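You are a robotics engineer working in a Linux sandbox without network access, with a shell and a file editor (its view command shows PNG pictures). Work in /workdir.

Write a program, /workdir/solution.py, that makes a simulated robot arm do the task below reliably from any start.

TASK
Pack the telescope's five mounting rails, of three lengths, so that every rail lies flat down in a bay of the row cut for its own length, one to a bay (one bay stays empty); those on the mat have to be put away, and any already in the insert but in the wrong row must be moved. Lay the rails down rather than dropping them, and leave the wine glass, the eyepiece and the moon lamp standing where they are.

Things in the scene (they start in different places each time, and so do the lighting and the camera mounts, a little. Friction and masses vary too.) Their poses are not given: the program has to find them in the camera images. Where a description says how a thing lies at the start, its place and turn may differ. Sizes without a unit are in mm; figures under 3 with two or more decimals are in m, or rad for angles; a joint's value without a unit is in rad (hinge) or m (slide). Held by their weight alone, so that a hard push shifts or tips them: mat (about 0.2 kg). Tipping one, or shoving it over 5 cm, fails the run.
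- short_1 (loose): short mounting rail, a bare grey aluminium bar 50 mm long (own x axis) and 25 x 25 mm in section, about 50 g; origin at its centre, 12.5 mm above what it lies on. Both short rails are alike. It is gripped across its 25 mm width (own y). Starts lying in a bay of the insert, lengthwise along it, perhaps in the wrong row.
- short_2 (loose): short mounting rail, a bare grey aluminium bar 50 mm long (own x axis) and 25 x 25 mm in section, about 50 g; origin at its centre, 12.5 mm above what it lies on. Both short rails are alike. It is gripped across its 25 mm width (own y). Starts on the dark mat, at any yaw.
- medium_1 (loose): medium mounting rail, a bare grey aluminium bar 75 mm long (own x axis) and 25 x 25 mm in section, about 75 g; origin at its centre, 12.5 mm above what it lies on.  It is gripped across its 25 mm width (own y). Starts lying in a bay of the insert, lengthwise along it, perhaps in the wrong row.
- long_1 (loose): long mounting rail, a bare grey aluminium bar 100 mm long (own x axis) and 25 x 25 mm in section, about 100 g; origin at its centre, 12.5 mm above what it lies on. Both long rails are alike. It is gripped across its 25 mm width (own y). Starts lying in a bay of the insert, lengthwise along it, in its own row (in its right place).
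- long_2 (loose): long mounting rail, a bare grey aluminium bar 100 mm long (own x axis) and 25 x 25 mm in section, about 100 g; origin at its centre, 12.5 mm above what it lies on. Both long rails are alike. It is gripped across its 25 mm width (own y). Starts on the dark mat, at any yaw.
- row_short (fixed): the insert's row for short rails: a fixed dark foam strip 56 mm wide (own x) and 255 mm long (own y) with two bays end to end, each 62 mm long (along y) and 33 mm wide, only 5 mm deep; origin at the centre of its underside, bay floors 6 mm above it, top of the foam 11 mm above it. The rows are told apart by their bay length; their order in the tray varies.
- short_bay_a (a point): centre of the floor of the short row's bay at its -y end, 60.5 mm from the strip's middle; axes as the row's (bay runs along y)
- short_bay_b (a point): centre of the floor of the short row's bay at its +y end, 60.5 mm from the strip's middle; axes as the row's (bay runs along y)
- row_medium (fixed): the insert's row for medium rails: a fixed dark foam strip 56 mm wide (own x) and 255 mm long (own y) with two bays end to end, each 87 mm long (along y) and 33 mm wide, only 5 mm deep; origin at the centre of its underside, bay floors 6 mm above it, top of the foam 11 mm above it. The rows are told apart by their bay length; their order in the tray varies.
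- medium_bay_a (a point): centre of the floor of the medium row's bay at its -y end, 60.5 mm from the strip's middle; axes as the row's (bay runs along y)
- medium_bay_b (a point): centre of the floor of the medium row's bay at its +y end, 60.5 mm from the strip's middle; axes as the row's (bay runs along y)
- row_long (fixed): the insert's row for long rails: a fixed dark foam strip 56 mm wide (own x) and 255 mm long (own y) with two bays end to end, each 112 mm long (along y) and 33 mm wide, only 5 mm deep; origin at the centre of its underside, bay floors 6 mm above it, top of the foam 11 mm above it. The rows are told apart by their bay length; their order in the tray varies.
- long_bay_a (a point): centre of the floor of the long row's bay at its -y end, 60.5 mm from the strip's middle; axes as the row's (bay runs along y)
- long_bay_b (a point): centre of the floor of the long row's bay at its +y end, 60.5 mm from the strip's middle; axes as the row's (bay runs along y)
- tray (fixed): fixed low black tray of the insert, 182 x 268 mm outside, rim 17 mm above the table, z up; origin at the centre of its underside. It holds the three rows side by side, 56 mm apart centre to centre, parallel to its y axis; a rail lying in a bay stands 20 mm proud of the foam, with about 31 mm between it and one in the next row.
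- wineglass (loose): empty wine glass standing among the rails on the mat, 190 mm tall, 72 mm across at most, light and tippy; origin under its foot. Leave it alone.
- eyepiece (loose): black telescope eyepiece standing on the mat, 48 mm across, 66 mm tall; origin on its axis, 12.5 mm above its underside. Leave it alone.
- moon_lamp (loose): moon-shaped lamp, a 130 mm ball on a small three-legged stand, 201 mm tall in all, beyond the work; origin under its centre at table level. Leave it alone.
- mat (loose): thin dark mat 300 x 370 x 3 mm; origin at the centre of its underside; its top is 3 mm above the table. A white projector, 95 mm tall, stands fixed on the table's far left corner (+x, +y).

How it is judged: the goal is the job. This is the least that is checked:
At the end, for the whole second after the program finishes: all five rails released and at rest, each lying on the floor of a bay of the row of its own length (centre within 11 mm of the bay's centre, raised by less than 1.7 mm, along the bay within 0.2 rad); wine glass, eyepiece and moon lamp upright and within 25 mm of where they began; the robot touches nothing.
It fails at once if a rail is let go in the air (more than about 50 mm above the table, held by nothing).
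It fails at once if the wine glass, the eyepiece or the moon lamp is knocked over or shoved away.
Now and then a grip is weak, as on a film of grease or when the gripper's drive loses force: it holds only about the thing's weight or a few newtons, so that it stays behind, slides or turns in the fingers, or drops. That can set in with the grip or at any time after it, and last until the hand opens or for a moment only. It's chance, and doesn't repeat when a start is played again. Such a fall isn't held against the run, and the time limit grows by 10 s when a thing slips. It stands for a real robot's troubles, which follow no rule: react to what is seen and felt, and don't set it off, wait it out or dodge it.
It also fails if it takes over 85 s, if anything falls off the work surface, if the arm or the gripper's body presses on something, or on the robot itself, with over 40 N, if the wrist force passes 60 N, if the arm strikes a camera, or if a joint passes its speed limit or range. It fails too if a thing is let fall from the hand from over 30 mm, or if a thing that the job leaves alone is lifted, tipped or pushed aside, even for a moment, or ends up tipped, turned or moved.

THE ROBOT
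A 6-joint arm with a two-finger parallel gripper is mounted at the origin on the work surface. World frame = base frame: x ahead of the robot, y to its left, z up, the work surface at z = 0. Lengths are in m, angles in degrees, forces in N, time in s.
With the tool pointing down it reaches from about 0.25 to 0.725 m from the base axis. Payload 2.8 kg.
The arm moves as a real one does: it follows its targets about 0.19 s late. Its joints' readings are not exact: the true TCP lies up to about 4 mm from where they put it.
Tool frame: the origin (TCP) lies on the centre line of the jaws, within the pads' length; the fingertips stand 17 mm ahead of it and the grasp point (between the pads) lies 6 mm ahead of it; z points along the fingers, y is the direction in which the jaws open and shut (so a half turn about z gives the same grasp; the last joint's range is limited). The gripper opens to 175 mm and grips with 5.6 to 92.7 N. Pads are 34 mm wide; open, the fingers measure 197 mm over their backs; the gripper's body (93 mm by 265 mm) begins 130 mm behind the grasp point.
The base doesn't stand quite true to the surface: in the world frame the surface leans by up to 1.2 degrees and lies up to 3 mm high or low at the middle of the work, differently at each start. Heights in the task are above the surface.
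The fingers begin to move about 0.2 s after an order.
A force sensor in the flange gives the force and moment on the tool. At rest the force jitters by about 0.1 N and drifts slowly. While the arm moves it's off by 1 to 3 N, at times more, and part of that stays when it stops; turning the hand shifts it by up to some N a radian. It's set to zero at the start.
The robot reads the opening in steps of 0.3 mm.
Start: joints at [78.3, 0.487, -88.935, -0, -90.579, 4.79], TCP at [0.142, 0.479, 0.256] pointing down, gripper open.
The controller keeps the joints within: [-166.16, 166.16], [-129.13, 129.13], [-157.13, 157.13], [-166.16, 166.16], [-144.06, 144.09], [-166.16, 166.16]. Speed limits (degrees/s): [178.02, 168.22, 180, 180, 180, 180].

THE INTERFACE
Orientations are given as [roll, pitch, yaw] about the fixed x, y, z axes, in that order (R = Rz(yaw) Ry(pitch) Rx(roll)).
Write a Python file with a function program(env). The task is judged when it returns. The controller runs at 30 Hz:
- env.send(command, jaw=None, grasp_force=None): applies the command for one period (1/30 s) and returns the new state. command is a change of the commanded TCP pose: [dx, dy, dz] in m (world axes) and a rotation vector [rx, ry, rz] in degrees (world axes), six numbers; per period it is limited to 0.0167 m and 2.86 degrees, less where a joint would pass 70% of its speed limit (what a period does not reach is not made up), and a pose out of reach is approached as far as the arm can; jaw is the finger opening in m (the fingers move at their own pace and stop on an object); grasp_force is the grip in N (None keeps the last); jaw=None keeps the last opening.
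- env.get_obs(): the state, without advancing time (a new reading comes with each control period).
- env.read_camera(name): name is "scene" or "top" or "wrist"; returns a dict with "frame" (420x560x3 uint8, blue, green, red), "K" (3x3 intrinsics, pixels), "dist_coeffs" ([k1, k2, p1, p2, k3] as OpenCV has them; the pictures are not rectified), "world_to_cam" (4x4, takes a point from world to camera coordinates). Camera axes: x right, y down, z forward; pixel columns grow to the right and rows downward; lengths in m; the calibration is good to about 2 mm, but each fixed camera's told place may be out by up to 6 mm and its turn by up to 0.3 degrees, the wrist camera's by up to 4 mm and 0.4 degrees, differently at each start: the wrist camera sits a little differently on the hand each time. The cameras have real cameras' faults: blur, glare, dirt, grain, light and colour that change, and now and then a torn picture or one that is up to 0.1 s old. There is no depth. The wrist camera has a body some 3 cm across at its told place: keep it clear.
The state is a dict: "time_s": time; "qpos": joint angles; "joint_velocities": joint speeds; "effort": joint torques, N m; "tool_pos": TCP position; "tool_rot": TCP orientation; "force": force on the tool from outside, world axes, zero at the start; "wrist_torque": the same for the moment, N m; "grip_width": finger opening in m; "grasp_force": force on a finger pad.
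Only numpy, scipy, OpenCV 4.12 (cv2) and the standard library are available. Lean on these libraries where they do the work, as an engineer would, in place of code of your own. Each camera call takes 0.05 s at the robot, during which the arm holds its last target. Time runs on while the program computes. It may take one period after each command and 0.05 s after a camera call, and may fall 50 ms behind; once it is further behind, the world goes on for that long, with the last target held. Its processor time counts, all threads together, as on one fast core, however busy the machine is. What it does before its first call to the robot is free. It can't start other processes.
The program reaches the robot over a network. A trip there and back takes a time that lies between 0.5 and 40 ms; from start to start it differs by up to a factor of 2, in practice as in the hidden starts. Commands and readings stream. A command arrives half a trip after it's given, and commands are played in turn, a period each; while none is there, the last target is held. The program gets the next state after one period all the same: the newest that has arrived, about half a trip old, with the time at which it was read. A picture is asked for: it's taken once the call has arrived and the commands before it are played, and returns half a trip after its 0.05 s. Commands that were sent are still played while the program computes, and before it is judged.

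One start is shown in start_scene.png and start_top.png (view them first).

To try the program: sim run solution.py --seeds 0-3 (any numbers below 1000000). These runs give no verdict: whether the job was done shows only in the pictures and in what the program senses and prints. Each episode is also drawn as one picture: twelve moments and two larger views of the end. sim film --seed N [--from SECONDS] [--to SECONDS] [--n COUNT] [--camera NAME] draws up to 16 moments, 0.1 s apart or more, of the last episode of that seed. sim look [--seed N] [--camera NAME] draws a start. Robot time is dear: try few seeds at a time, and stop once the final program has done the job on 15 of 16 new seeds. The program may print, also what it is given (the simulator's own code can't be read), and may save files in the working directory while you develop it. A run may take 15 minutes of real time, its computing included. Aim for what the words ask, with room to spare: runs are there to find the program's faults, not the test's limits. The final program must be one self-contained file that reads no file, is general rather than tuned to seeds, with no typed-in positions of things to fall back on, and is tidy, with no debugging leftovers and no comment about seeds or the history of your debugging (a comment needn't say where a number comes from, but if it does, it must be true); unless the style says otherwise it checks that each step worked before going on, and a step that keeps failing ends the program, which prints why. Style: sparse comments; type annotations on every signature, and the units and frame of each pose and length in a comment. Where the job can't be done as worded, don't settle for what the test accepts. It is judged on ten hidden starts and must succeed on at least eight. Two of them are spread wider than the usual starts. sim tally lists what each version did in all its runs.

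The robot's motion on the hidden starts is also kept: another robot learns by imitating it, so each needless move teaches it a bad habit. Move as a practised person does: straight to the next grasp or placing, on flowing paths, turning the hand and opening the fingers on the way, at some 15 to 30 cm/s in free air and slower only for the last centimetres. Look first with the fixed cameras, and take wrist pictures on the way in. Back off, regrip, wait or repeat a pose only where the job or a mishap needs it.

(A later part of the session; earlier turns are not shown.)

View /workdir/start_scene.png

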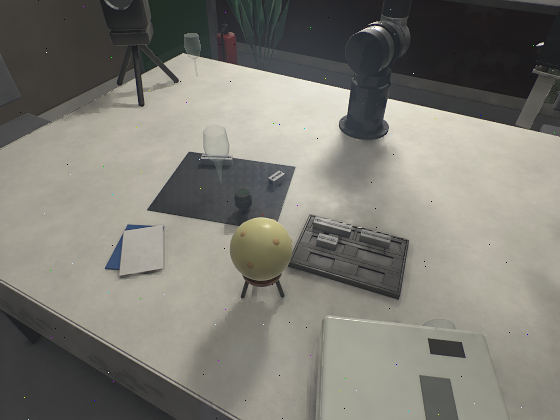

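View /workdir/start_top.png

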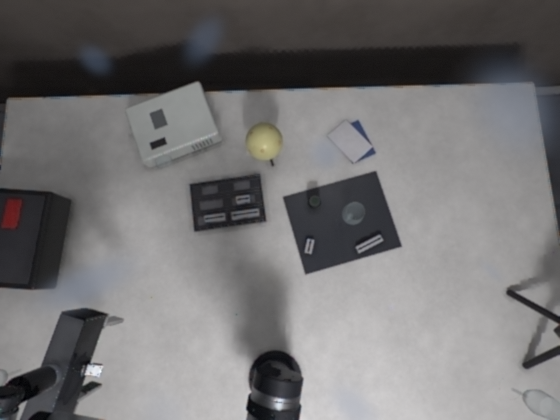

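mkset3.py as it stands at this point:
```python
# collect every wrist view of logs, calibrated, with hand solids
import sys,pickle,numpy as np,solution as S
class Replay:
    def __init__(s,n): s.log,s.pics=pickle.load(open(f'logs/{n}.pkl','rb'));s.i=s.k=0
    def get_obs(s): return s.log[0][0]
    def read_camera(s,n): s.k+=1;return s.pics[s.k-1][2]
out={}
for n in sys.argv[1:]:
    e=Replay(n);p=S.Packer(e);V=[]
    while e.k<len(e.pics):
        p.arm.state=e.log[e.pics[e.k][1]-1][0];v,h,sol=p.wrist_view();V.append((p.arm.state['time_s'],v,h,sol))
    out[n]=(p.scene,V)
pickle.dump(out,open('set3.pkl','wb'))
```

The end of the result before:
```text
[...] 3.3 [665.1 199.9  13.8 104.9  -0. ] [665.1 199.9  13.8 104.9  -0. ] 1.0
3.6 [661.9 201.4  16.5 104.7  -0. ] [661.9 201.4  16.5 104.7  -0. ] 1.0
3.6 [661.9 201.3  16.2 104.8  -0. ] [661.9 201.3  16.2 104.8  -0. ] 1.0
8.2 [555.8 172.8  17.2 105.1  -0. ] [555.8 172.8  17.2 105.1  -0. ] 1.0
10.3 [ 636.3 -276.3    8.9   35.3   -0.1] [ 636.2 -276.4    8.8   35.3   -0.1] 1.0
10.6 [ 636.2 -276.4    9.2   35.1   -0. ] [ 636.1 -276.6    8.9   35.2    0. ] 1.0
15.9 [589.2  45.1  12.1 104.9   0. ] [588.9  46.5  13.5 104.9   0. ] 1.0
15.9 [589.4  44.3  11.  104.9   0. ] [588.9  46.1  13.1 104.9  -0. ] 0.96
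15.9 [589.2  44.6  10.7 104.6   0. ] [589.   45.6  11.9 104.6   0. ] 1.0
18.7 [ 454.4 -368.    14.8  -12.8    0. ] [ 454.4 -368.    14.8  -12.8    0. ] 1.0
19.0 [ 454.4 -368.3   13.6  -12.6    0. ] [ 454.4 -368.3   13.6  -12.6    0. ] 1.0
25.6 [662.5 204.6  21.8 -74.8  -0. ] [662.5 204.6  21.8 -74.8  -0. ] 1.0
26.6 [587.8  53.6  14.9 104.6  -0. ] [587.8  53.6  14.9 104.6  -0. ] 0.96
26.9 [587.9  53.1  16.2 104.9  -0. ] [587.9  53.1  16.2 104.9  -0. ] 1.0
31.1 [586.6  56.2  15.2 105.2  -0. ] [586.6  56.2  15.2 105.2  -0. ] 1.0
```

```bash
cd /workdir && python3 mkset3.py 76647 && python3 - <<'E'
import pickle,numpy as np,cv2,solution as S
sc,V=pickle.load(open('/workdir/set3.pkl','rb'))['76647']
tr=S.Tray(S.make_pose((.6245,.1287,-.0028),np.radians(15.1)),sc.tray.rows);ims=[];last=0
for t,v,h,sol in V:
    if min(abs(t-x) for x in (14.2,15.9,26.9,31.1))<.06 and t!=last:
        last=t;im=cv2.resize((255*(v.colour/np.percentile(v.colour,98))**.7).clip(0,255).astype(np.uint8),None,fx=6,fy=6,interpolation=2)
        for z,col in((.011,(0,0,255)),(.006,(255,0,0))):
            P=v.project(S.apply(tr.pose,S.corners((-.0725,-.0915,z),(-.0395,-.0295,z))[[0,2,6,4]]))[0];cv2.polylines(im,[np.int32(P*6+2.5)],True,col,1)
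        r=S.Rail(.05,S.make_pose((.5879,.0531,.0158),np.radians(104.9)));Q=v.project(r.outline()[[1,3,7,5]])[0];cv2.polylines(im,[np.int32(Q*6+2.5)],True,(0,200,0),1)
        c=P.mean(0)*6;ims.append(cv2.getRectSubPix(im,(450,900),(float(c[0]),float(c[1]))))
cv2.imwrite('/workdir/pics/z.png',np.hstack(ims))
E
```

View /workdir/pics/z.png

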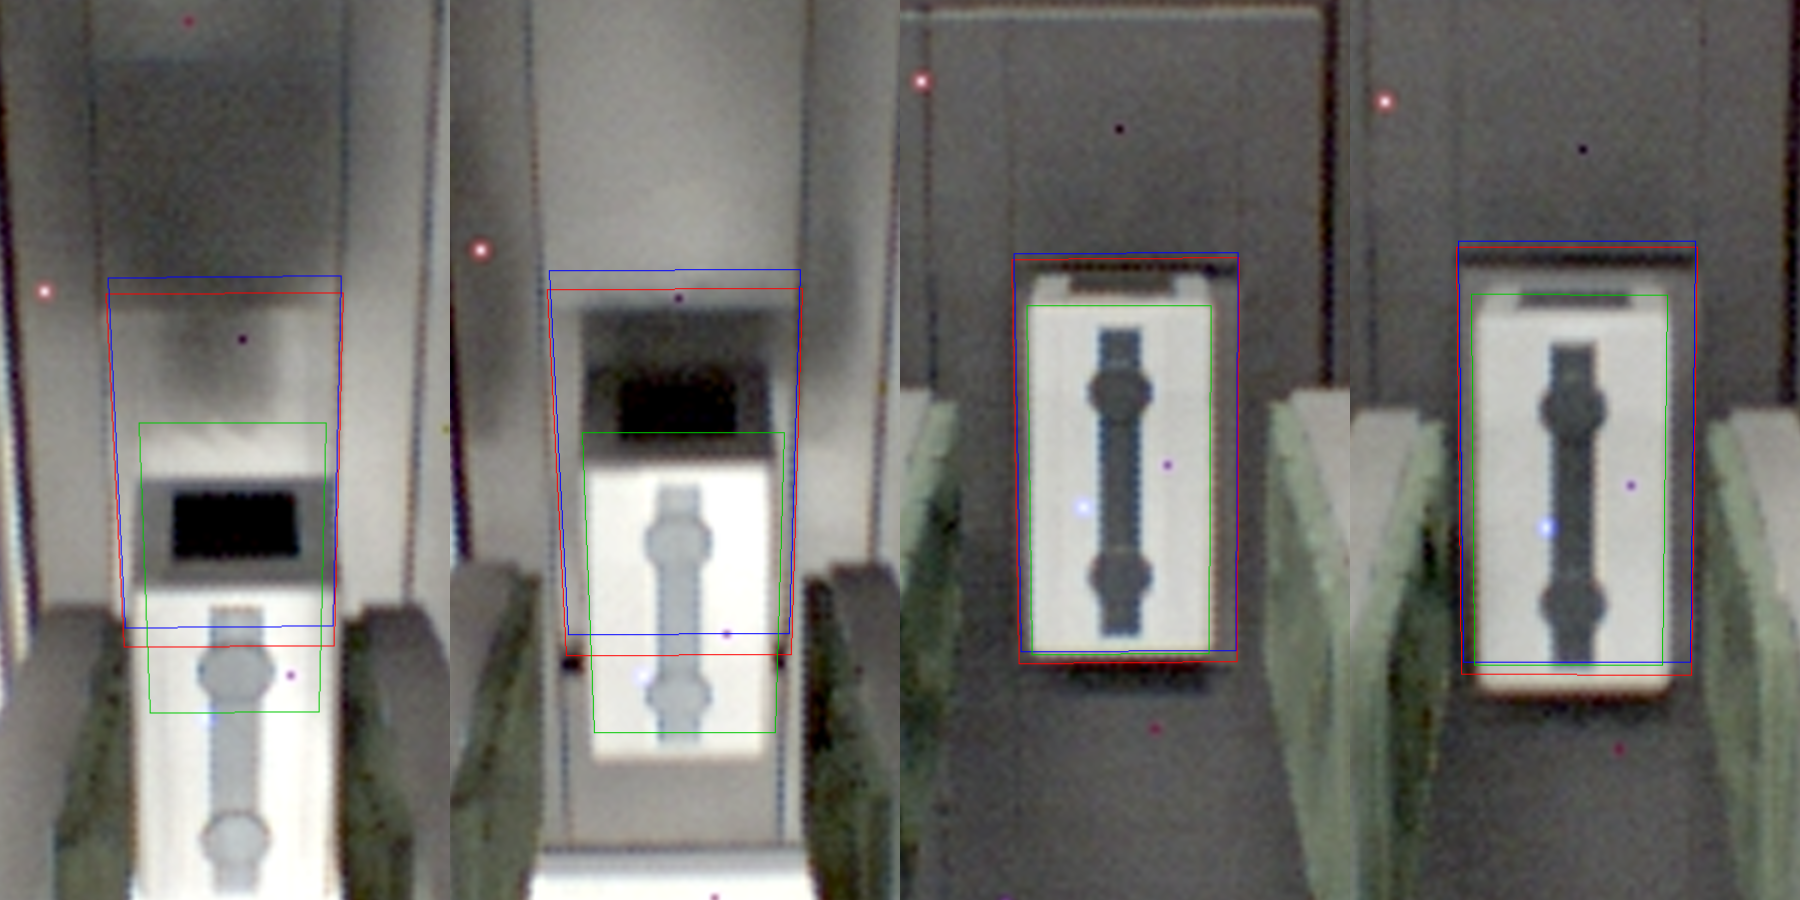

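```bash
cd /workdir && python3 -m pyflakes solution.py; awk 'length>100' solution.py; sim run solution.py --seeds 304-307
```

```text
seed 304: ran (33.17 s, 0.19 s of it while the program computed)
  peaks (forces smoothed over 0.04 s; joint_speed as a share of its limit): {'wrist_N': 16.19, 'joint_speed': 0.31}
  printed:
    the 75 mm rail lies in its bay, 3.8 mm clear of the walls
    the 50 mm rail lies in its bay, 3.9 mm clear of the walls
    the 100 mm rail lies in its bay, 3.4 mm clear of the walls
    the 50 mm rail lies in its bay, 3.3 mm clear of the walls
    all five rails lie in bays of their own rows
seed 305: ran (31.19 s, 0.26 s of it while the program computed)
  peaks (forces smoothed over 0.04 s; joint_speed as a share of its limit): {'wrist_N': 17.05, 'joint_speed': 0.29}
  printed:
    the 50 mm rail lies in its bay, 3.7 mm clear of the walls
    the 100 mm rail lies in its bay, 3.9 mm clear of the walls
    the 50 mm rail slipped out of the fingers
    the 50 mm rail lies in its bay, 3.9 mm clear of the walls
    all five rails lie in bays of their own rows
seed 306: ran (28.62 s, 0.33 s of it while the program computed)
  peaks (forces smoothed over 0.04 s; joint_speed as a share of its limit): {'wrist_N': 16.63, 'joint_speed': 0.28}
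  printed:
    the 50 mm rail slipped out of the fingers
    the 50 mm rail lies in its bay, 2.9 mm clear of the walls
    the 50 mm rail lies in its bay, 3.7 mm clear of the walls
    the 100 mm rail lies in its bay, 3.7 mm clear of the walls
    all five rails lie in bays of their own rows
seed 307: ran (26.74 s, 0.32 s of it while the program computed)
  peaks (forces smoothed over 0.04 s; joint_speed as a share of its limit): {'wrist_N': 16.02, 'joint_speed': 0.29}
  printed:
    the 50 mm rail lies in its bay, 3.9 mm clear of the walls
    the 100 mm rail lies in its bay, 1.5 mm clear of the walls
    the 50 mm rail lies in its bay, 3.2 mm clear of the walls
    all five rails lie in bays of their own rows
seed 304 drawn, picture: /workdir/pics/film_44_304.png
seed 305 drawn, picture: /workdir/pics/film_44_305.png
seed 306 drawn, picture: /workdir/pics/film_44_306.png
seed 307 drawn, picture: /workdir/pics/film_44_307.png
4 run
```

```bash
cd /workdir && cat > ends.py <<'E'
import sys,cv2,numpy as np
ims=[]
for f in sys.argv[1:]:
    a=cv2.imread(f'pics/film_{f}.png');e=a[675:].copy();e=np.hstack([e[:,:600],cv2.resize(e[60:330,660:1080],(700,450),interpolation=2)]);e=(255*(e/np.percentile(e,97)).clip(0,1)**.75).astype(np.uint8);cv2.putText(e,f,(10,440),0,.8,(0,0,255),2);ims.append(e)
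cv2.imwrite('pics/z.png',np.vstack(ims))
E
python3 ends.py 44_304 44_305 44_306 44_307; sim film --seed 306 --from 3.4 --to 8 --n 16 --camera wrist; sim tally | tail -4
```

View /workdir/pics/z.png

```text
picture: /workdir/pics/part_1_306.png
version 12, dbg.py: 1 runs, on seeds 203; peak wrist force 15 N, highest fall 9 mm, largest shift of a thing to be left alone 0 mm
version 13, solution.py: 4 runs, on seeds 300-303; peak wrist force 17 N, highest fall 0 mm, largest shift of a thing to be left alone 0 mm
version 14, dbg.py: 1 runs, on seeds 301; peak wrist force 17 N, highest fall 0 mm, largest shift of a thing to be left alone 0 mm
version 15, solution.py as it stands: 4 runs, on seeds 304-307; peak wrist force 17 N, highest fall 0 mm, largest shift of a thing to be left alone 0 mm
```

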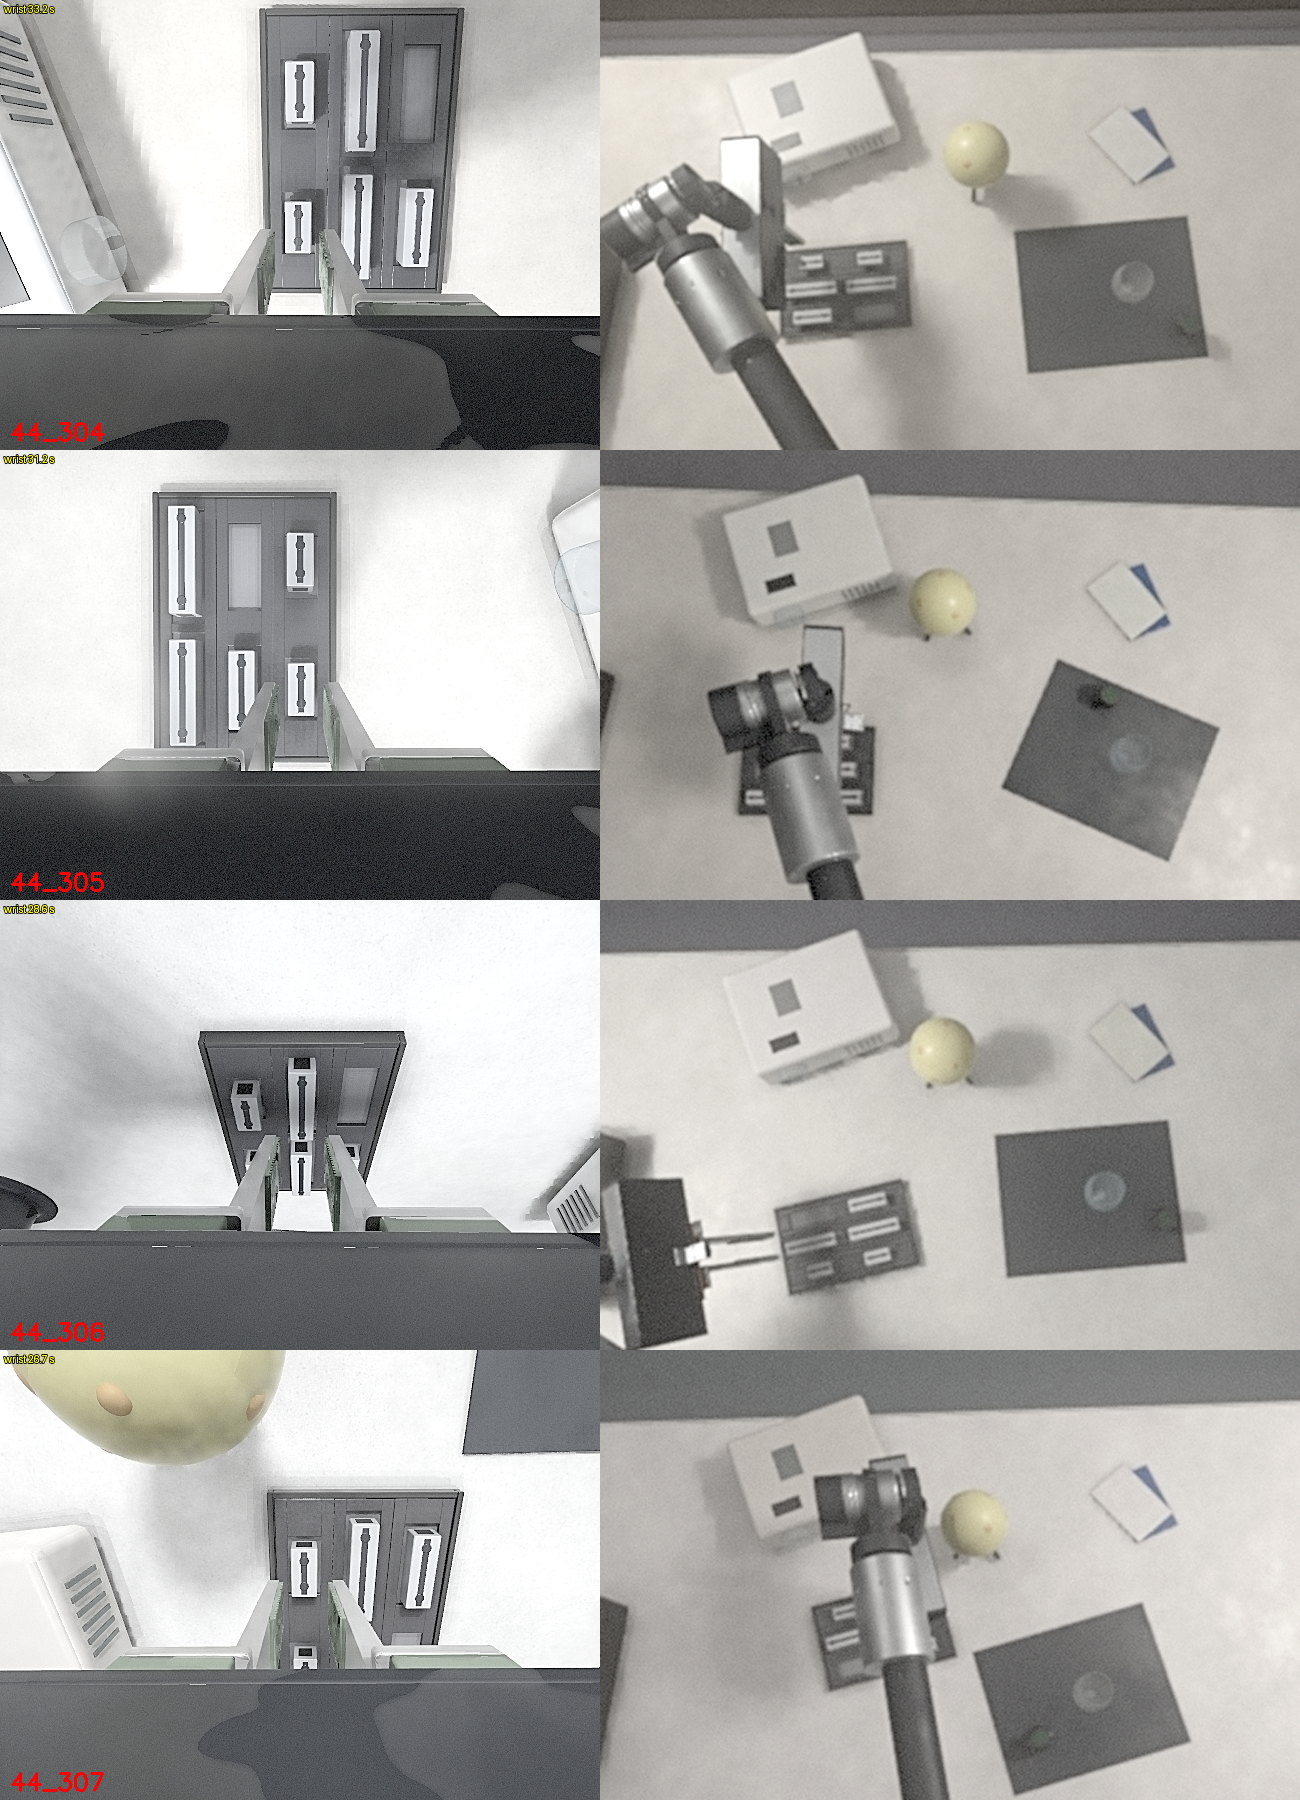

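View /workdir/pics/part_1_306.png

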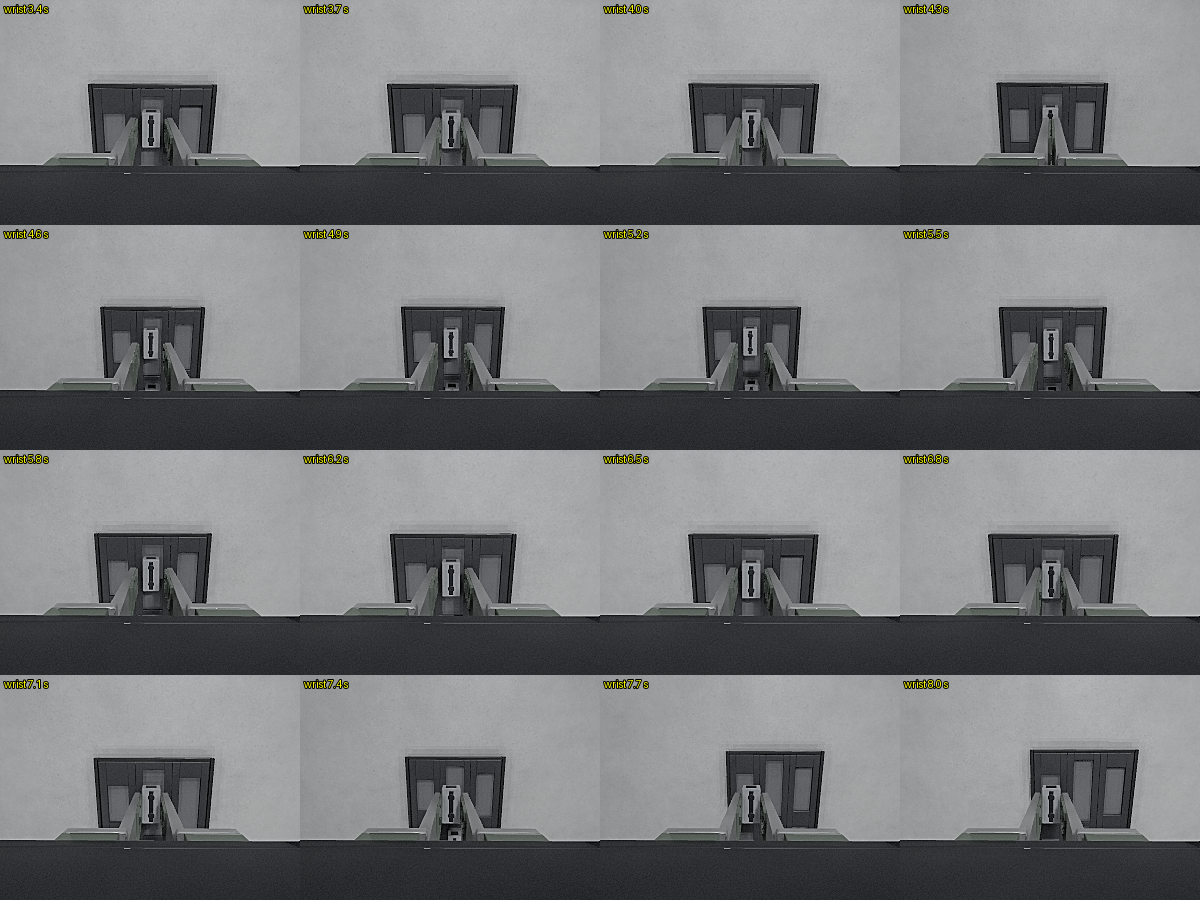

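```bash
cd /workdir && sim run solution.py --seeds 308-311
```

```text
seed 308: ran (27.17 s, 0.27 s of it while the program computed)
  peaks (forces smoothed over 0.04 s; joint_speed as a share of its limit): {'wrist_N': 16.57, 'joint_speed': 0.3}
  printed:
    the 50 mm rail lies in its bay, 2.7 mm clear of the walls
    the 50 mm rail lies in its bay, 3.7 mm clear of the walls
    the 100 mm rail lies in its bay, 3.7 mm clear of the walls
    all five rails lie in bays of their own rows
seed 309: ran (28.04 s, 0.39 s of it while the program computed)
  peaks (forces smoothed over 0.04 s; joint_speed as a share of its limit): {'wrist_N': 16.45, 'joint_speed': 0.34}
  printed:
    the 50 mm rail lies in its bay, 3.6 mm clear of the walls
    the 50 mm rail lies in its bay, 3.9 mm clear of the walls
    the 100 mm rail lies in its bay, 3.2 mm clear of the walls
    all five rails lie in bays of their own rows
seed 310: ran (26.22 s, 0.21 s of it while the program computed)
  peaks (forces smoothed over 0.04 s; joint_speed as a share of its limit): {'wrist_N': 15.37, 'joint_speed': 0.53}
  printed:
    the 50 mm rail lies in its bay, 3.2 mm clear of the walls
    the 100 mm rail lies in its bay, 2.7 mm clear of the walls
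    the 50 mm rail lies in its bay, 3.4 mm clear of the walls
    all five rails lie in bays of their own rows
seed 311: ran (31.79 s, 0.44 s of it while the program computed)
  peaks (forces smoothed over 0.04 s; joint_speed as a share of its limit): {'wrist_N': 17.63, 'joint_speed': 0.58}
  printed:
    the 75 mm rail lies in its bay, 3.6 mm clear of the walls
    the 50 mm rail lies in its bay, 3.3 mm clear of the walls
    the 100 mm rail lies in its bay, 3.8 mm clear of the walls
    the 50 mm rail lies in its bay, 3.2 mm clear of the walls
    all five rails lie in bays of their own rows
seed 308 drawn, picture: /workdir/pics/film_48_308.png
seed 309 drawn, picture: /workdir/pics/film_48_309.png
seed 310 drawn, picture: /workdir/pics/film_48_310.png
seed 311 drawn, picture: /workdir/pics/film_48_311.png
4 run
```

```bash
cd /workdir && python3 ends.py 48_308 48_309 48_310 48_311
```

View /workdir/pics/z.png

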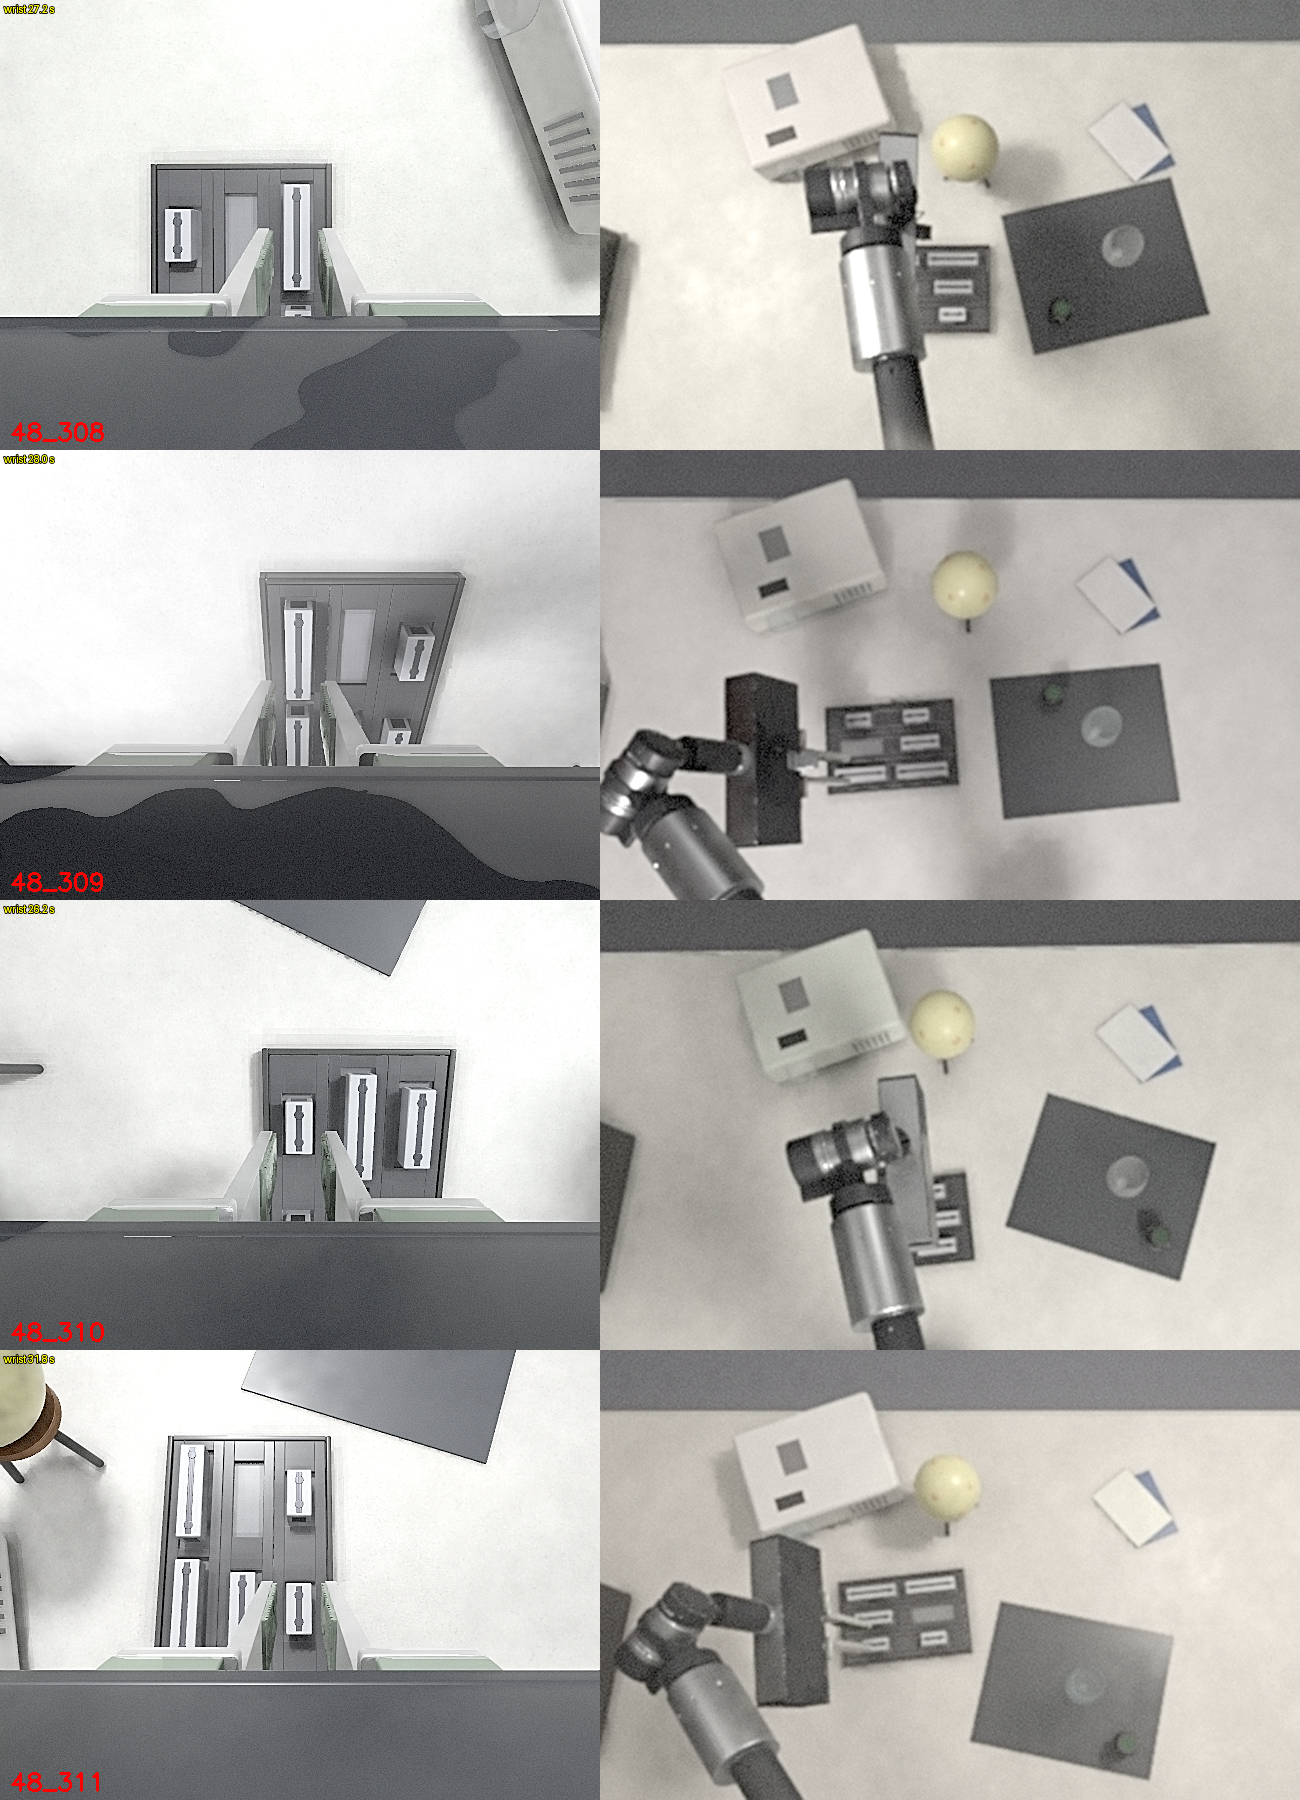

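```bash
cd /workdir && sim run solution.py --seeds 312-315
```

```text
seed 312: ran (28.22 s, 0.47 s of it while the program computed)
  peaks (forces smoothed over 0.04 s; joint_speed as a share of its limit): {'wrist_N': 13.7, 'joint_speed': 0.38}
  printed:
    the 50 mm rail lies in its bay, 3.5 mm clear of the walls
    the 50 mm rail lies in its bay, 3.5 mm clear of the walls
    the 100 mm rail lies in its bay, 3.5 mm clear of the walls
    all five rails lie in bays of their own rows
seed 313: ran (27.82 s, 0.26 s of it while the program computed)
  peaks (forces smoothed over 0.04 s; joint_speed as a share of its limit): {'wrist_N': 17.0, 'joint_speed': 0.58}
  printed:
    the 50 mm rail lies in its bay, 3.3 mm clear of the walls
    the 50 mm rail lies in its bay, 3.4 mm clear of the walls
    the 100 mm rail lies in its bay, 3.8 mm clear of the walls
    all five rails lie in bays of their own rows
seed 314: ran (32.08 s, 0.33 s of it while the program computed)
  peaks (forces smoothed over 0.04 s; joint_speed as a share of its limit): {'wrist_N': 16.74, 'joint_speed': 0.32}
  printed:
    the 75 mm rail lies in its bay, 3.9 mm clear of the walls
    the 50 mm rail lies in its bay, 3.4 mm clear of the walls
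    the 100 mm rail lies in its bay, 3.1 mm clear of the walls
    the 50 mm rail lies in its bay, 3.6 mm clear of the walls
    all five rails lie in bays of their own rows
seed 315: ran (31.21 s, 0.33 s of it while the program computed)
  peaks (forces smoothed over 0.04 s; joint_speed as a share of its limit): {'wrist_N': 15.76, 'joint_speed': 0.26}
  printed:
    the 75 mm rail lies in its bay, 3.6 mm clear of the walls
    the 50 mm rail lies in its bay, 3.5 mm clear of the walls
    the 100 mm rail lies in its bay, 3.4 mm clear of the walls
    the 50 mm rail lies in its bay, 1.1 mm clear of the walls
    all five rails lie in bays of their own rows
seed 312 drawn, picture: /workdir/pics/film_52_312.png
seed 313 drawn, picture: /workdir/pics/film_52_313.png
seed 314 drawn, picture: /workdir/pics/film_52_314.png
seed 315 drawn, picture: /workdir/pics/film_52_315.png
4 run
```

```bash
cd /workdir && python3 ends.py 52_312 52_313 52_314 52_315
```

View /workdir/pics/z.png

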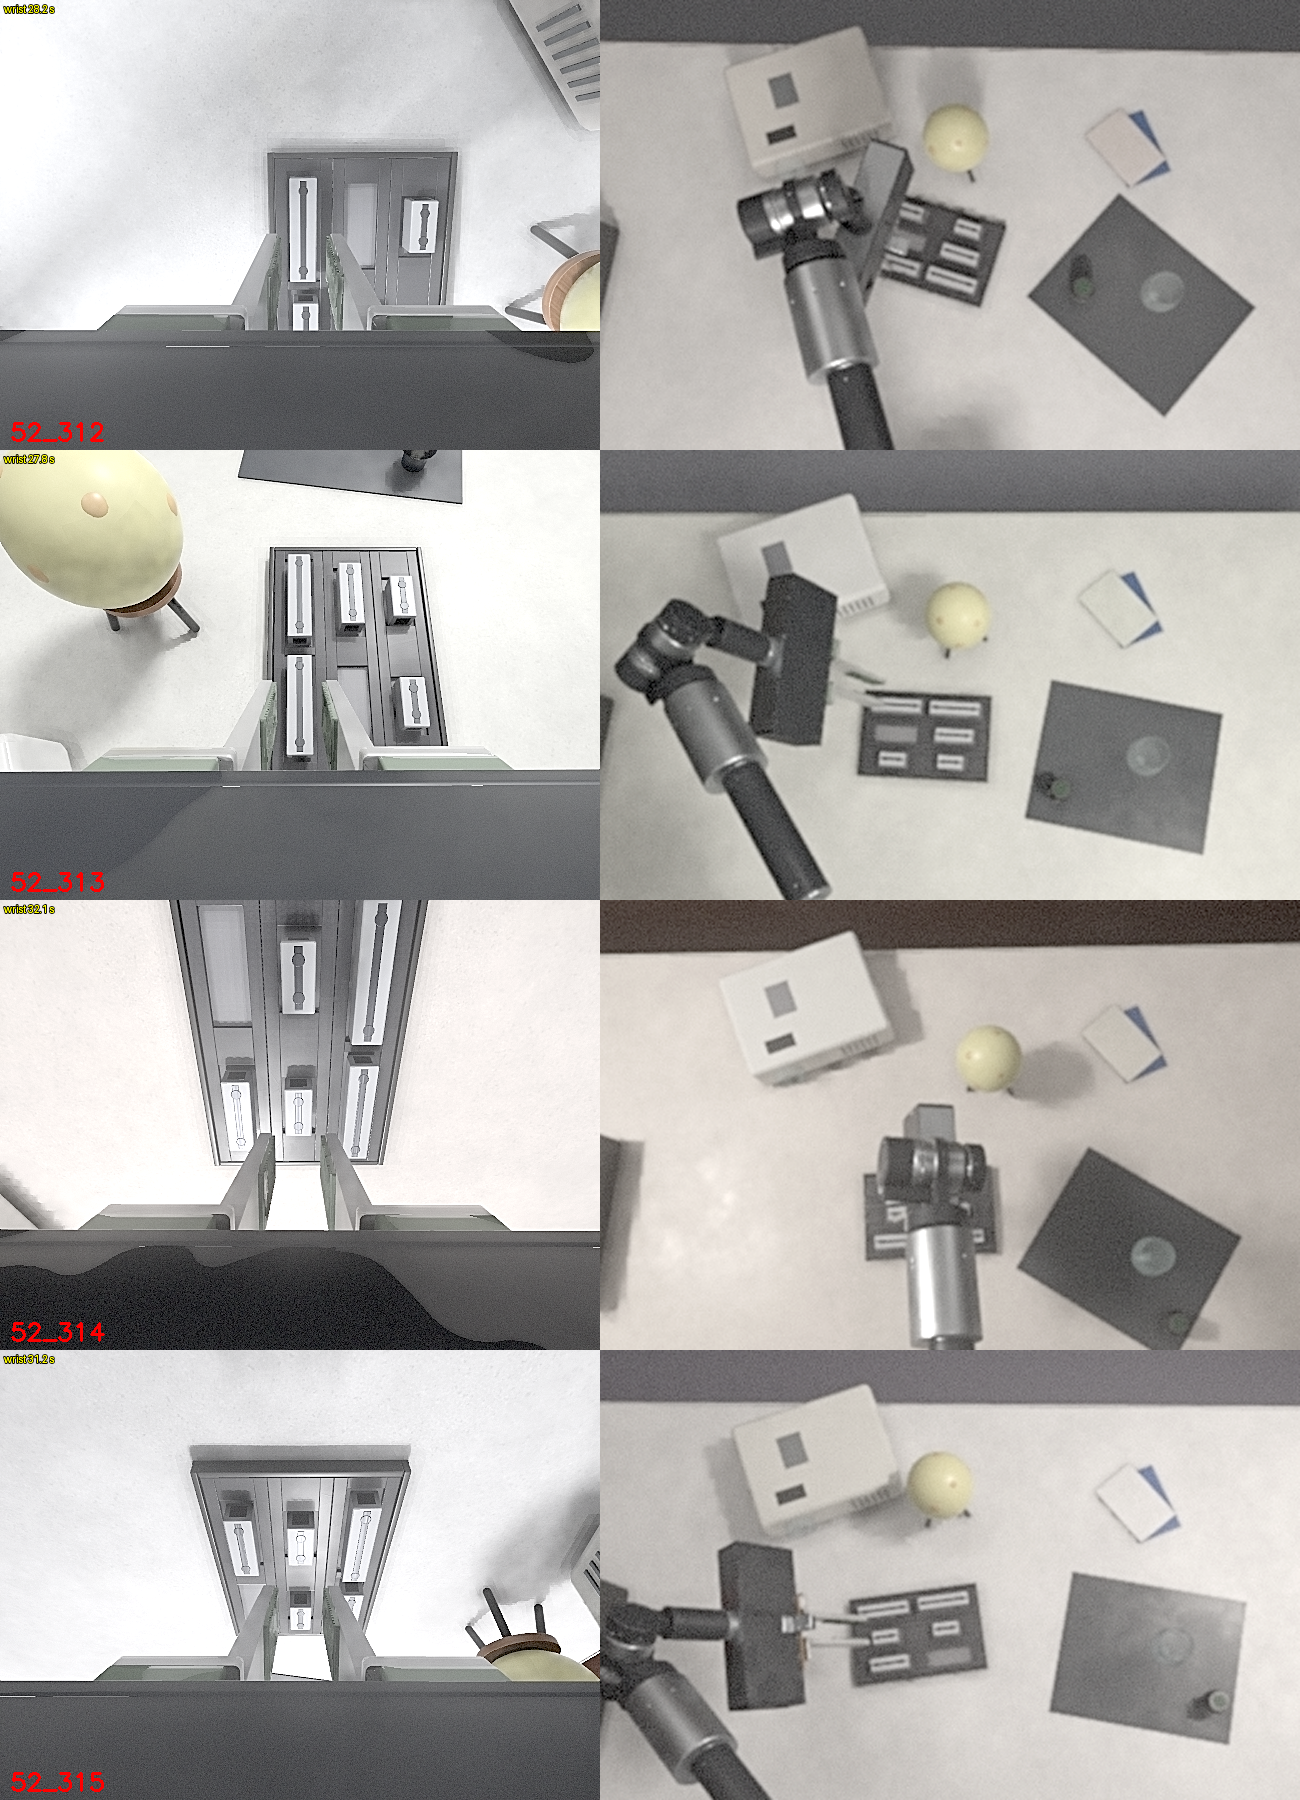

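```bash
cd /workdir && sim run solution.py --seeds 316-319
```

```text
seed 316: ran (27.78 s, 0.23 s of it while the program computed)
  peaks (forces smoothed over 0.04 s; joint_speed as a share of its limit): {'wrist_N': 15.29, 'joint_speed': 0.32}
  printed:
    the 50 mm rail lies in its bay, 3.3 mm clear of the walls
    the 50 mm rail slipped out of the fingers
    the 50 mm rail lies in its bay, 3.8 mm clear of the walls
    the 100 mm rail lies in its bay, 3.5 mm clear of the walls
    all five rails lie in bays of their own rows
seed 317: ran (31.58 s, 0.28 s of it while the program computed)
  peaks (forces smoothed over 0.04 s; joint_speed as a share of its limit): {'wrist_N': 16.05, 'joint_speed': 0.31}
  printed:
    the 50 mm rail lies in its bay, 3.4 mm clear of the walls
    the 100 mm rail lies in its bay, 3.6 mm clear of the walls
    the 50 mm rail slipped out of the fingers
    the 50 mm rail lies in its bay, 3.5 mm clear of the walls
    all five rails lie in bays of their own rows
seed 318: ran (26.11 s, 0.42 s of it while the program computed)
  peaks (forces smoothed over 0.04 s; joint_speed as a share of its limit): {'wrist_N': 15.13, 'joint_speed': 0.29}
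  printed:
    the 50 mm rail lies in its bay, 2.8 mm clear of the walls
    the 100 mm rail lies in its bay, 3.6 mm clear of the walls
    the 50 mm rail lies in its bay, 3.9 mm clear of the walls
    all five rails lie in bays of their own rows
seed 319: ran (29.67 s, 0.31 s of it while the program computed)
  peaks (forces smoothed over 0.04 s; joint_speed as a share of its limit): {'wrist_N': 14.89, 'joint_speed': 0.34}
  printed:
    the 50 mm rail lies in its bay, 3.8 mm clear of the walls
    the 100 mm rail lies in its bay, 3.4 mm clear of the walls
    the 50 mm rail lies in its bay, 3.3 mm clear of the walls
    all five rails lie in bays of their own rows
seed 316 drawn, picture: /workdir/pics/film_56_316.png
seed 317 drawn, picture: /workdir/pics/film_56_317.png
seed 318 drawn, picture: /workdir/pics/film_56_318.png
seed 319 drawn, picture: /workdir/pics/film_56_319.png
4 run
```

```bash
cd /workdir && python3 ends.py 56_316 56_317 56_318 56_319; sim tally | tail -12; grep -n "#" solution.py | grep -v "# ---" | cut -c1-140 | head -70; grep -n "^import\|^from\|open(" solution.py
```

View /workdir/pics/z.png

```text
version 4, probe.py: 8 runs, on seeds 102,110,115,134,147-149,156; peak wrist force 0 N, highest fall 0 mm, largest shift of a thing to be left alone 0 mm
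version 5, dbg.py: 1 runs, on seeds 0; peak wrist force 23 N, highest fall 0 mm, largest shift of a thing to be left alone 0 mm
version 6, dbg.py: 3 runs, on seeds 0-2; peak wrist force 17 N, highest fall 0 mm, largest shift of a thing to be left alone 0 mm
version 7, dbg.py: 3 runs, on seeds 0-2; peak wrist force 18 N, highest fall 0 mm, largest shift of a thing to be left alone 0 mm
version 8, dbg.py: 3 runs, on seeds 106,116,136; peak wrist force 16 N, highest fall 0 mm, largest shift of a thing to be left alone 0 mm
version 9, dbg.py: 1 runs, on seeds 201; peak wrist force 14 N, highest fall 5 mm, largest shift of a thing to be left alone 0 mm
version 10, dbg.py: 1 runs, on seeds 202; peak wrist force 16 N, highest fall 3 mm, largest shift of a thing to be left alone 0 mm
version 11, dbg.py: 1 runs, on seeds 203; peak wrist force 3 N, highest fall 6 mm, largest shift of a thing to be left alone 0 mm
version 12, dbg.py: 1 runs, on seeds 203; peak wrist force 15 N, highest fall 9 mm, largest shift of a thing to be left alone 0 mm
version 13, solution.py: 4 runs, on seeds 300-303; peak wrist force 17 N, highest fall 0 mm, largest shift of a thing to be left alone 0 mm
version 14, dbg.py: 1 runs, on seeds 301; peak wrist force 17 N, highest fall 0 mm, largest shift of a thing to be left alone 0 mm
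version 15, solution.py as it stands: 16 runs, on seeds 304-319; peak wrist force 18 N, highest fall 0 mm, largest shift of a thing to be left alone 0 mm
24:# Rails, tray and mat: m, each in its own frame. A rail runs along its x, a bay along the tray's y.
34:WORK_CENTRE, WORK_HALF = (0.55, -0.05), 0.62  # m, world frame: the square that is searched
36:# Things to leave alone: (height above the table, radius) in m.
43:# The hand: m, tool frame. Boxes are (low corner, high corner).
45:HAND_BOXES = (((-0.033, -0.133, -0.250), (0.033, 0.133, -0.138)),  # body
46:              ((-0.012, -0.133, -0.138), (0.012, 0.133, -0.124)),  # guide under it
47:              ((-0.082, -0.022, -0.170), (-0.030, 0.022, -0.118)),  # fitting on its side
48:              ((0.055, -0.018, -0.243), (0.092, 0.018, -0.207)),  # camera
49:              ((-0.045, -0.045, -0.440), (0.045, 0.045, -0.250)))  # wrist
50:BODY_FACE = ((-0.02, -0.08, -0.150), (0.032, 0.08, -0.145))  # what the camera sees of the body
111:    length: float  # m
112:    pose: Array  # its centre, world frame
114:    propped: bool = False  # it fell on or by the tray, and may lie aslant
115:    grooved: bool = True  # the face with the groove is up
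138:    pose: Array  # centre of its underside, world frame
139:    rows: tuple[float, ...]  # m, the rail length that each row of ROW_X is cut for
166:        self.grey = np.ascontiguousarray(self.colour[..., 1])  # green has no colour fringes
171:        self.to_camera = np.asarray(shot["world_to_cam"], float)  # the world's pose, camera frame
239:# Edges are arrays (n, 3, 3) in a thing's own frame: point (m), direction, and way to the bright
240:# side, which is zero for a thin dark line.
285:    if grooved and outlined:  # but for the sides in view, which hardly differ from the top
356:        # The unknowns: a twist of the pose, and the pixels by which bright areas bloom.
379:        rows = np.c_[pull, np.cross(points, pull), -1.0 * stepped]  # pixels per unknown
469:    glass: Array  # where each of these stands on the table: m, world frame
637:    # Make the two cameras agree on where the mat is.
649:# The arm's links (m), fitted to its joint and TCP readings, and its joint ranges less a margin.
653:JOINT_HIGH = np.radians([155, 120, -15, 155, -10, 160])  # also keeps elbow and wrist bent
655:TURN_LENGTH = 0.22  # m of travel that take as long as 1 rad of turning
657:ROOM_WANTED, ROOM_NEEDED, ROOM_TO_RAILS = 0.030, 0.008, 0.001  # m between the hand and things
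658:PICK_OPENING, NARROW_OPENING, RELEASE_OPENING = 0.038, 0.030, 0.032  # m
659:TIP_LIFT = 0.0145  # m from a rail's base to the fingertips, which keeps them above the tray's rim
660:FEEL = 0.005  # m: the floor of a bay is felt for from this far above to this far below
663:ARCH_HEIGHTS = (0.085, 0.13, 0.18, 0.25)  # m above a route's lower end
664:ARCH_SWERVES = (0, 0.06, -0.06, 0.13, -0.13, 0.22, -0.22)  # m to the side of the straight way
692:    for _ in range(8):  # the wrist's offset turns with joint 4
769:    grip: Array  # the rail's pose in the tool frame
770:    bay: Array  # where the rail is to lie, tray frame
771:    aside: float = 0.0  # m along the rail's y: the hand comes down there and draws the rail in
772:    opening: float = PICK_OPENING  # m
815:        if aside:  # the corner of a leaning pad skews the rail as it draws it in
861:        if grip is not None:  # a rail that slips must not fall on these
884:PERIOD = 1 / 30  # s
885:SPEED, ACCELERATION, JOINT_SPEED = 0.28, 0.8, np.radians(105)  # m/s, m/s2, rad/s
886:CREEP = 0.018  # m/s, on arrival
887:GRIP_FORCE, LAYING_FORCE = 16.0, 8.0  # N on each pad; the light grip caps the force of touchdown
915:        self.target = station_of(self.pose)  # the station last commanded
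916:        self.opening, self.squeeze = self.width, GRIP_FORCE  # m and N, sent with every step
981:    aslant[4] = 0.1  # rad of pitch
1076:                for rise in (-0.006, 0.020):  # on the ground, or on another rail
1091:TOUCH, BUMP = 3.0, 12.0  # N: contact while creeping, and at speed
1092:LOOKS = (0.050, 0.028)  # m before the goal at which wrist pictures are taken
1093:AGREEMENT = np.array([0.003, 0.003, 0.004, 0.04, 0.1])  # m, rad: two sightings of a station
1094:WIDE_SLACK, SLACK = 0.012, 0.007  # m that the tray may be off, before and after a close look
1137:                self.correction = view.to_camera @ found  # told camera frame to true one
1138:                self.mount = self.correction @ told  # the tool's pose, camera frame
1156:        spread = uncertainty(0.005, self.tray_slack / 15, 0.03, 0.5)  # edges say little of height
1188:                if left < LOOKS[0]:  # the closed fingers must not come down on the rail
1226:        if outcome is Outcome.ARRIVED and not rail.tries:  # the fixed cameras err alike nearby
1267:            if gap < (0.016 if outcome is Outcome.TOUCHED else 0.005):  # it may have slid down
1289:                # Range is the least sure part of both sightings, so take it from the bay's depth.
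1306:        arm.wait(lambda: False, 0.4)  # for the rail to come to rest
1308:        for height in (None, 0.13, 0.26, 0.34):  # m, world frame
1322:        for other in scene.rails:  # it may have struck one
1327:        if scene.tray.overhang(rail) < 0.002:  # it may have dropped into place
8:from __future__ import annotations
10:import itertools
11:from collections import deque
12:from dataclasses import dataclass, replace
13:from enum import Enum
14:from typing import Any, Callable, Iterator, Sequence
16:import cv2
17:import numpy as np
18:from scipy.interpolate import BSpline
19:from scipy.spatial.transform import Rotation
```

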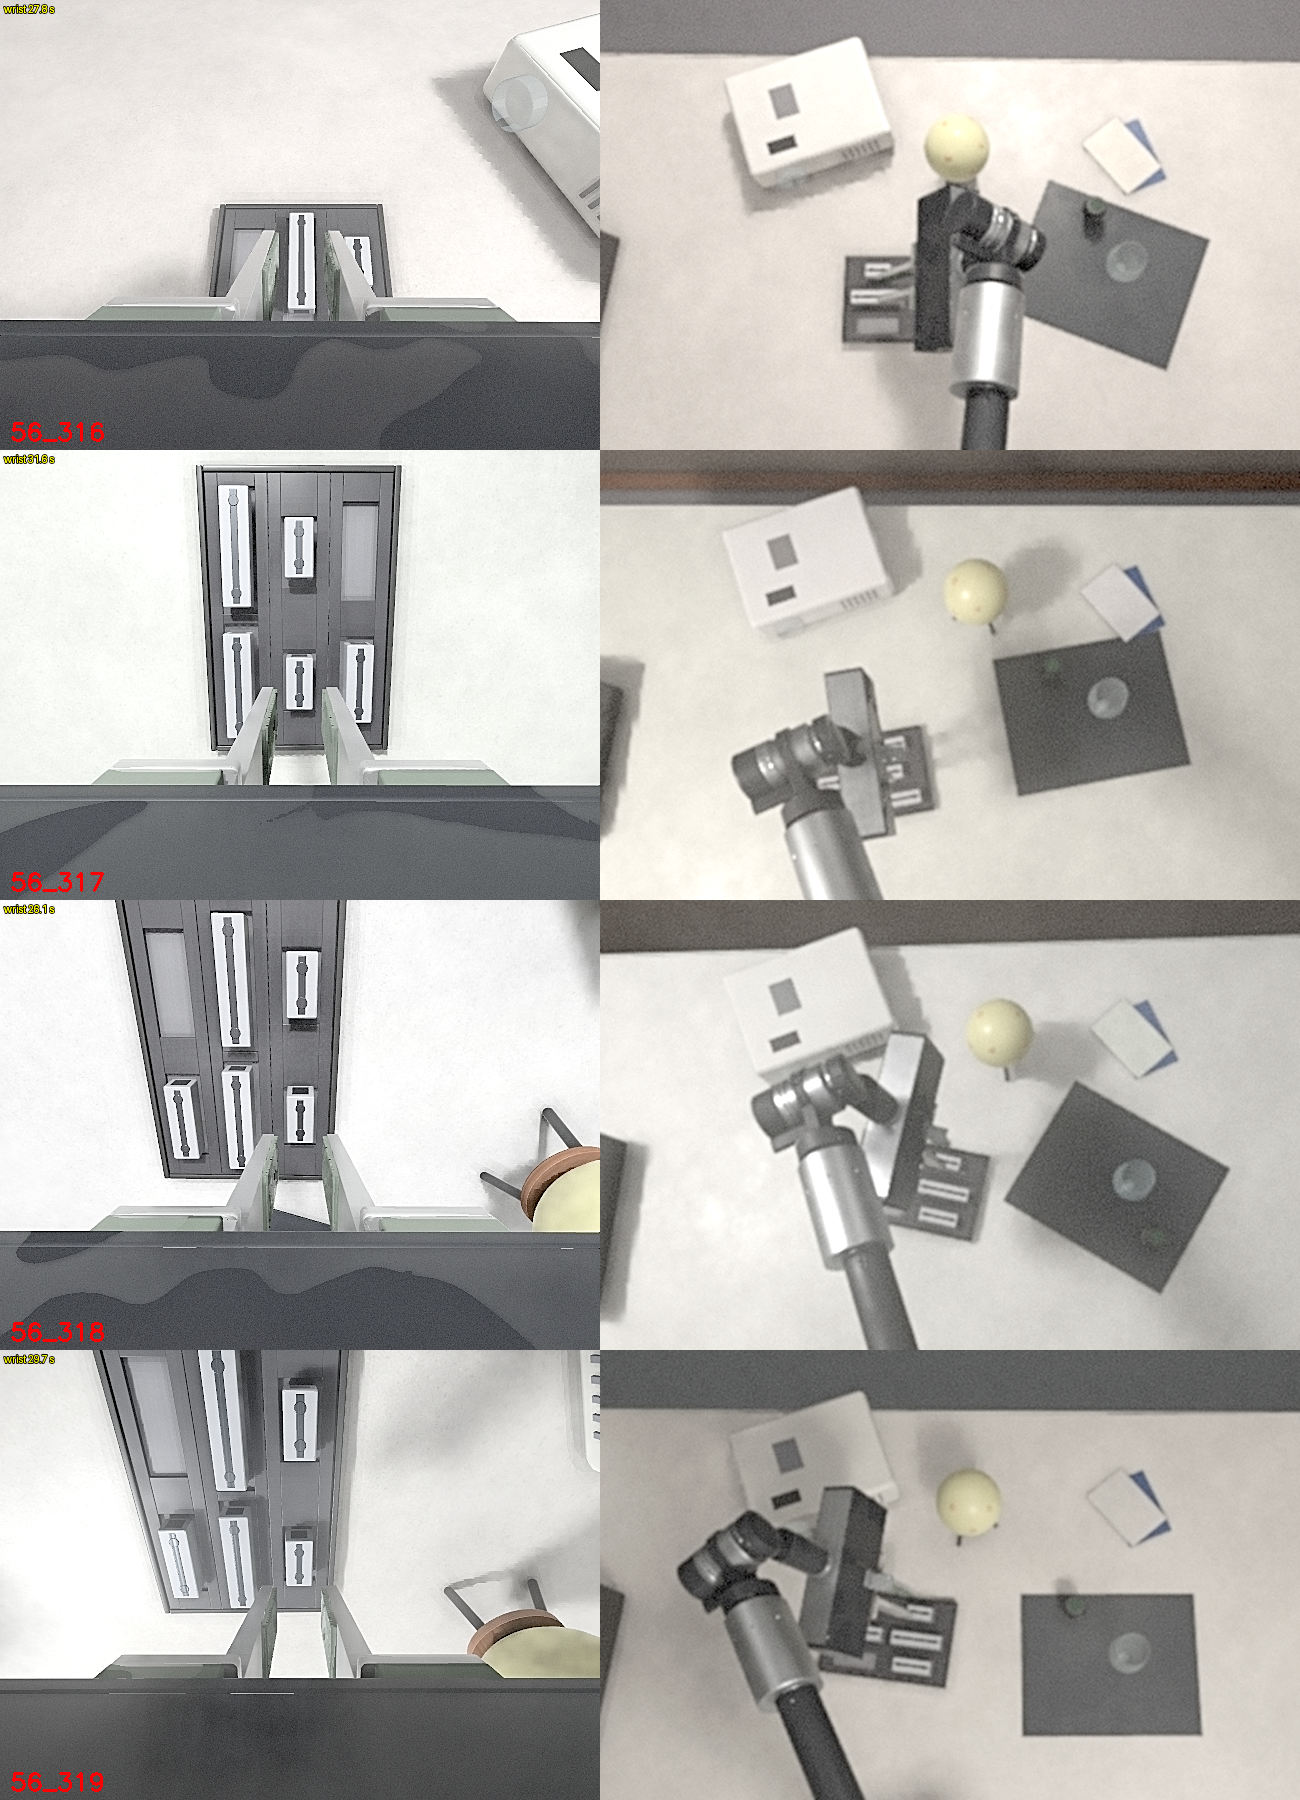

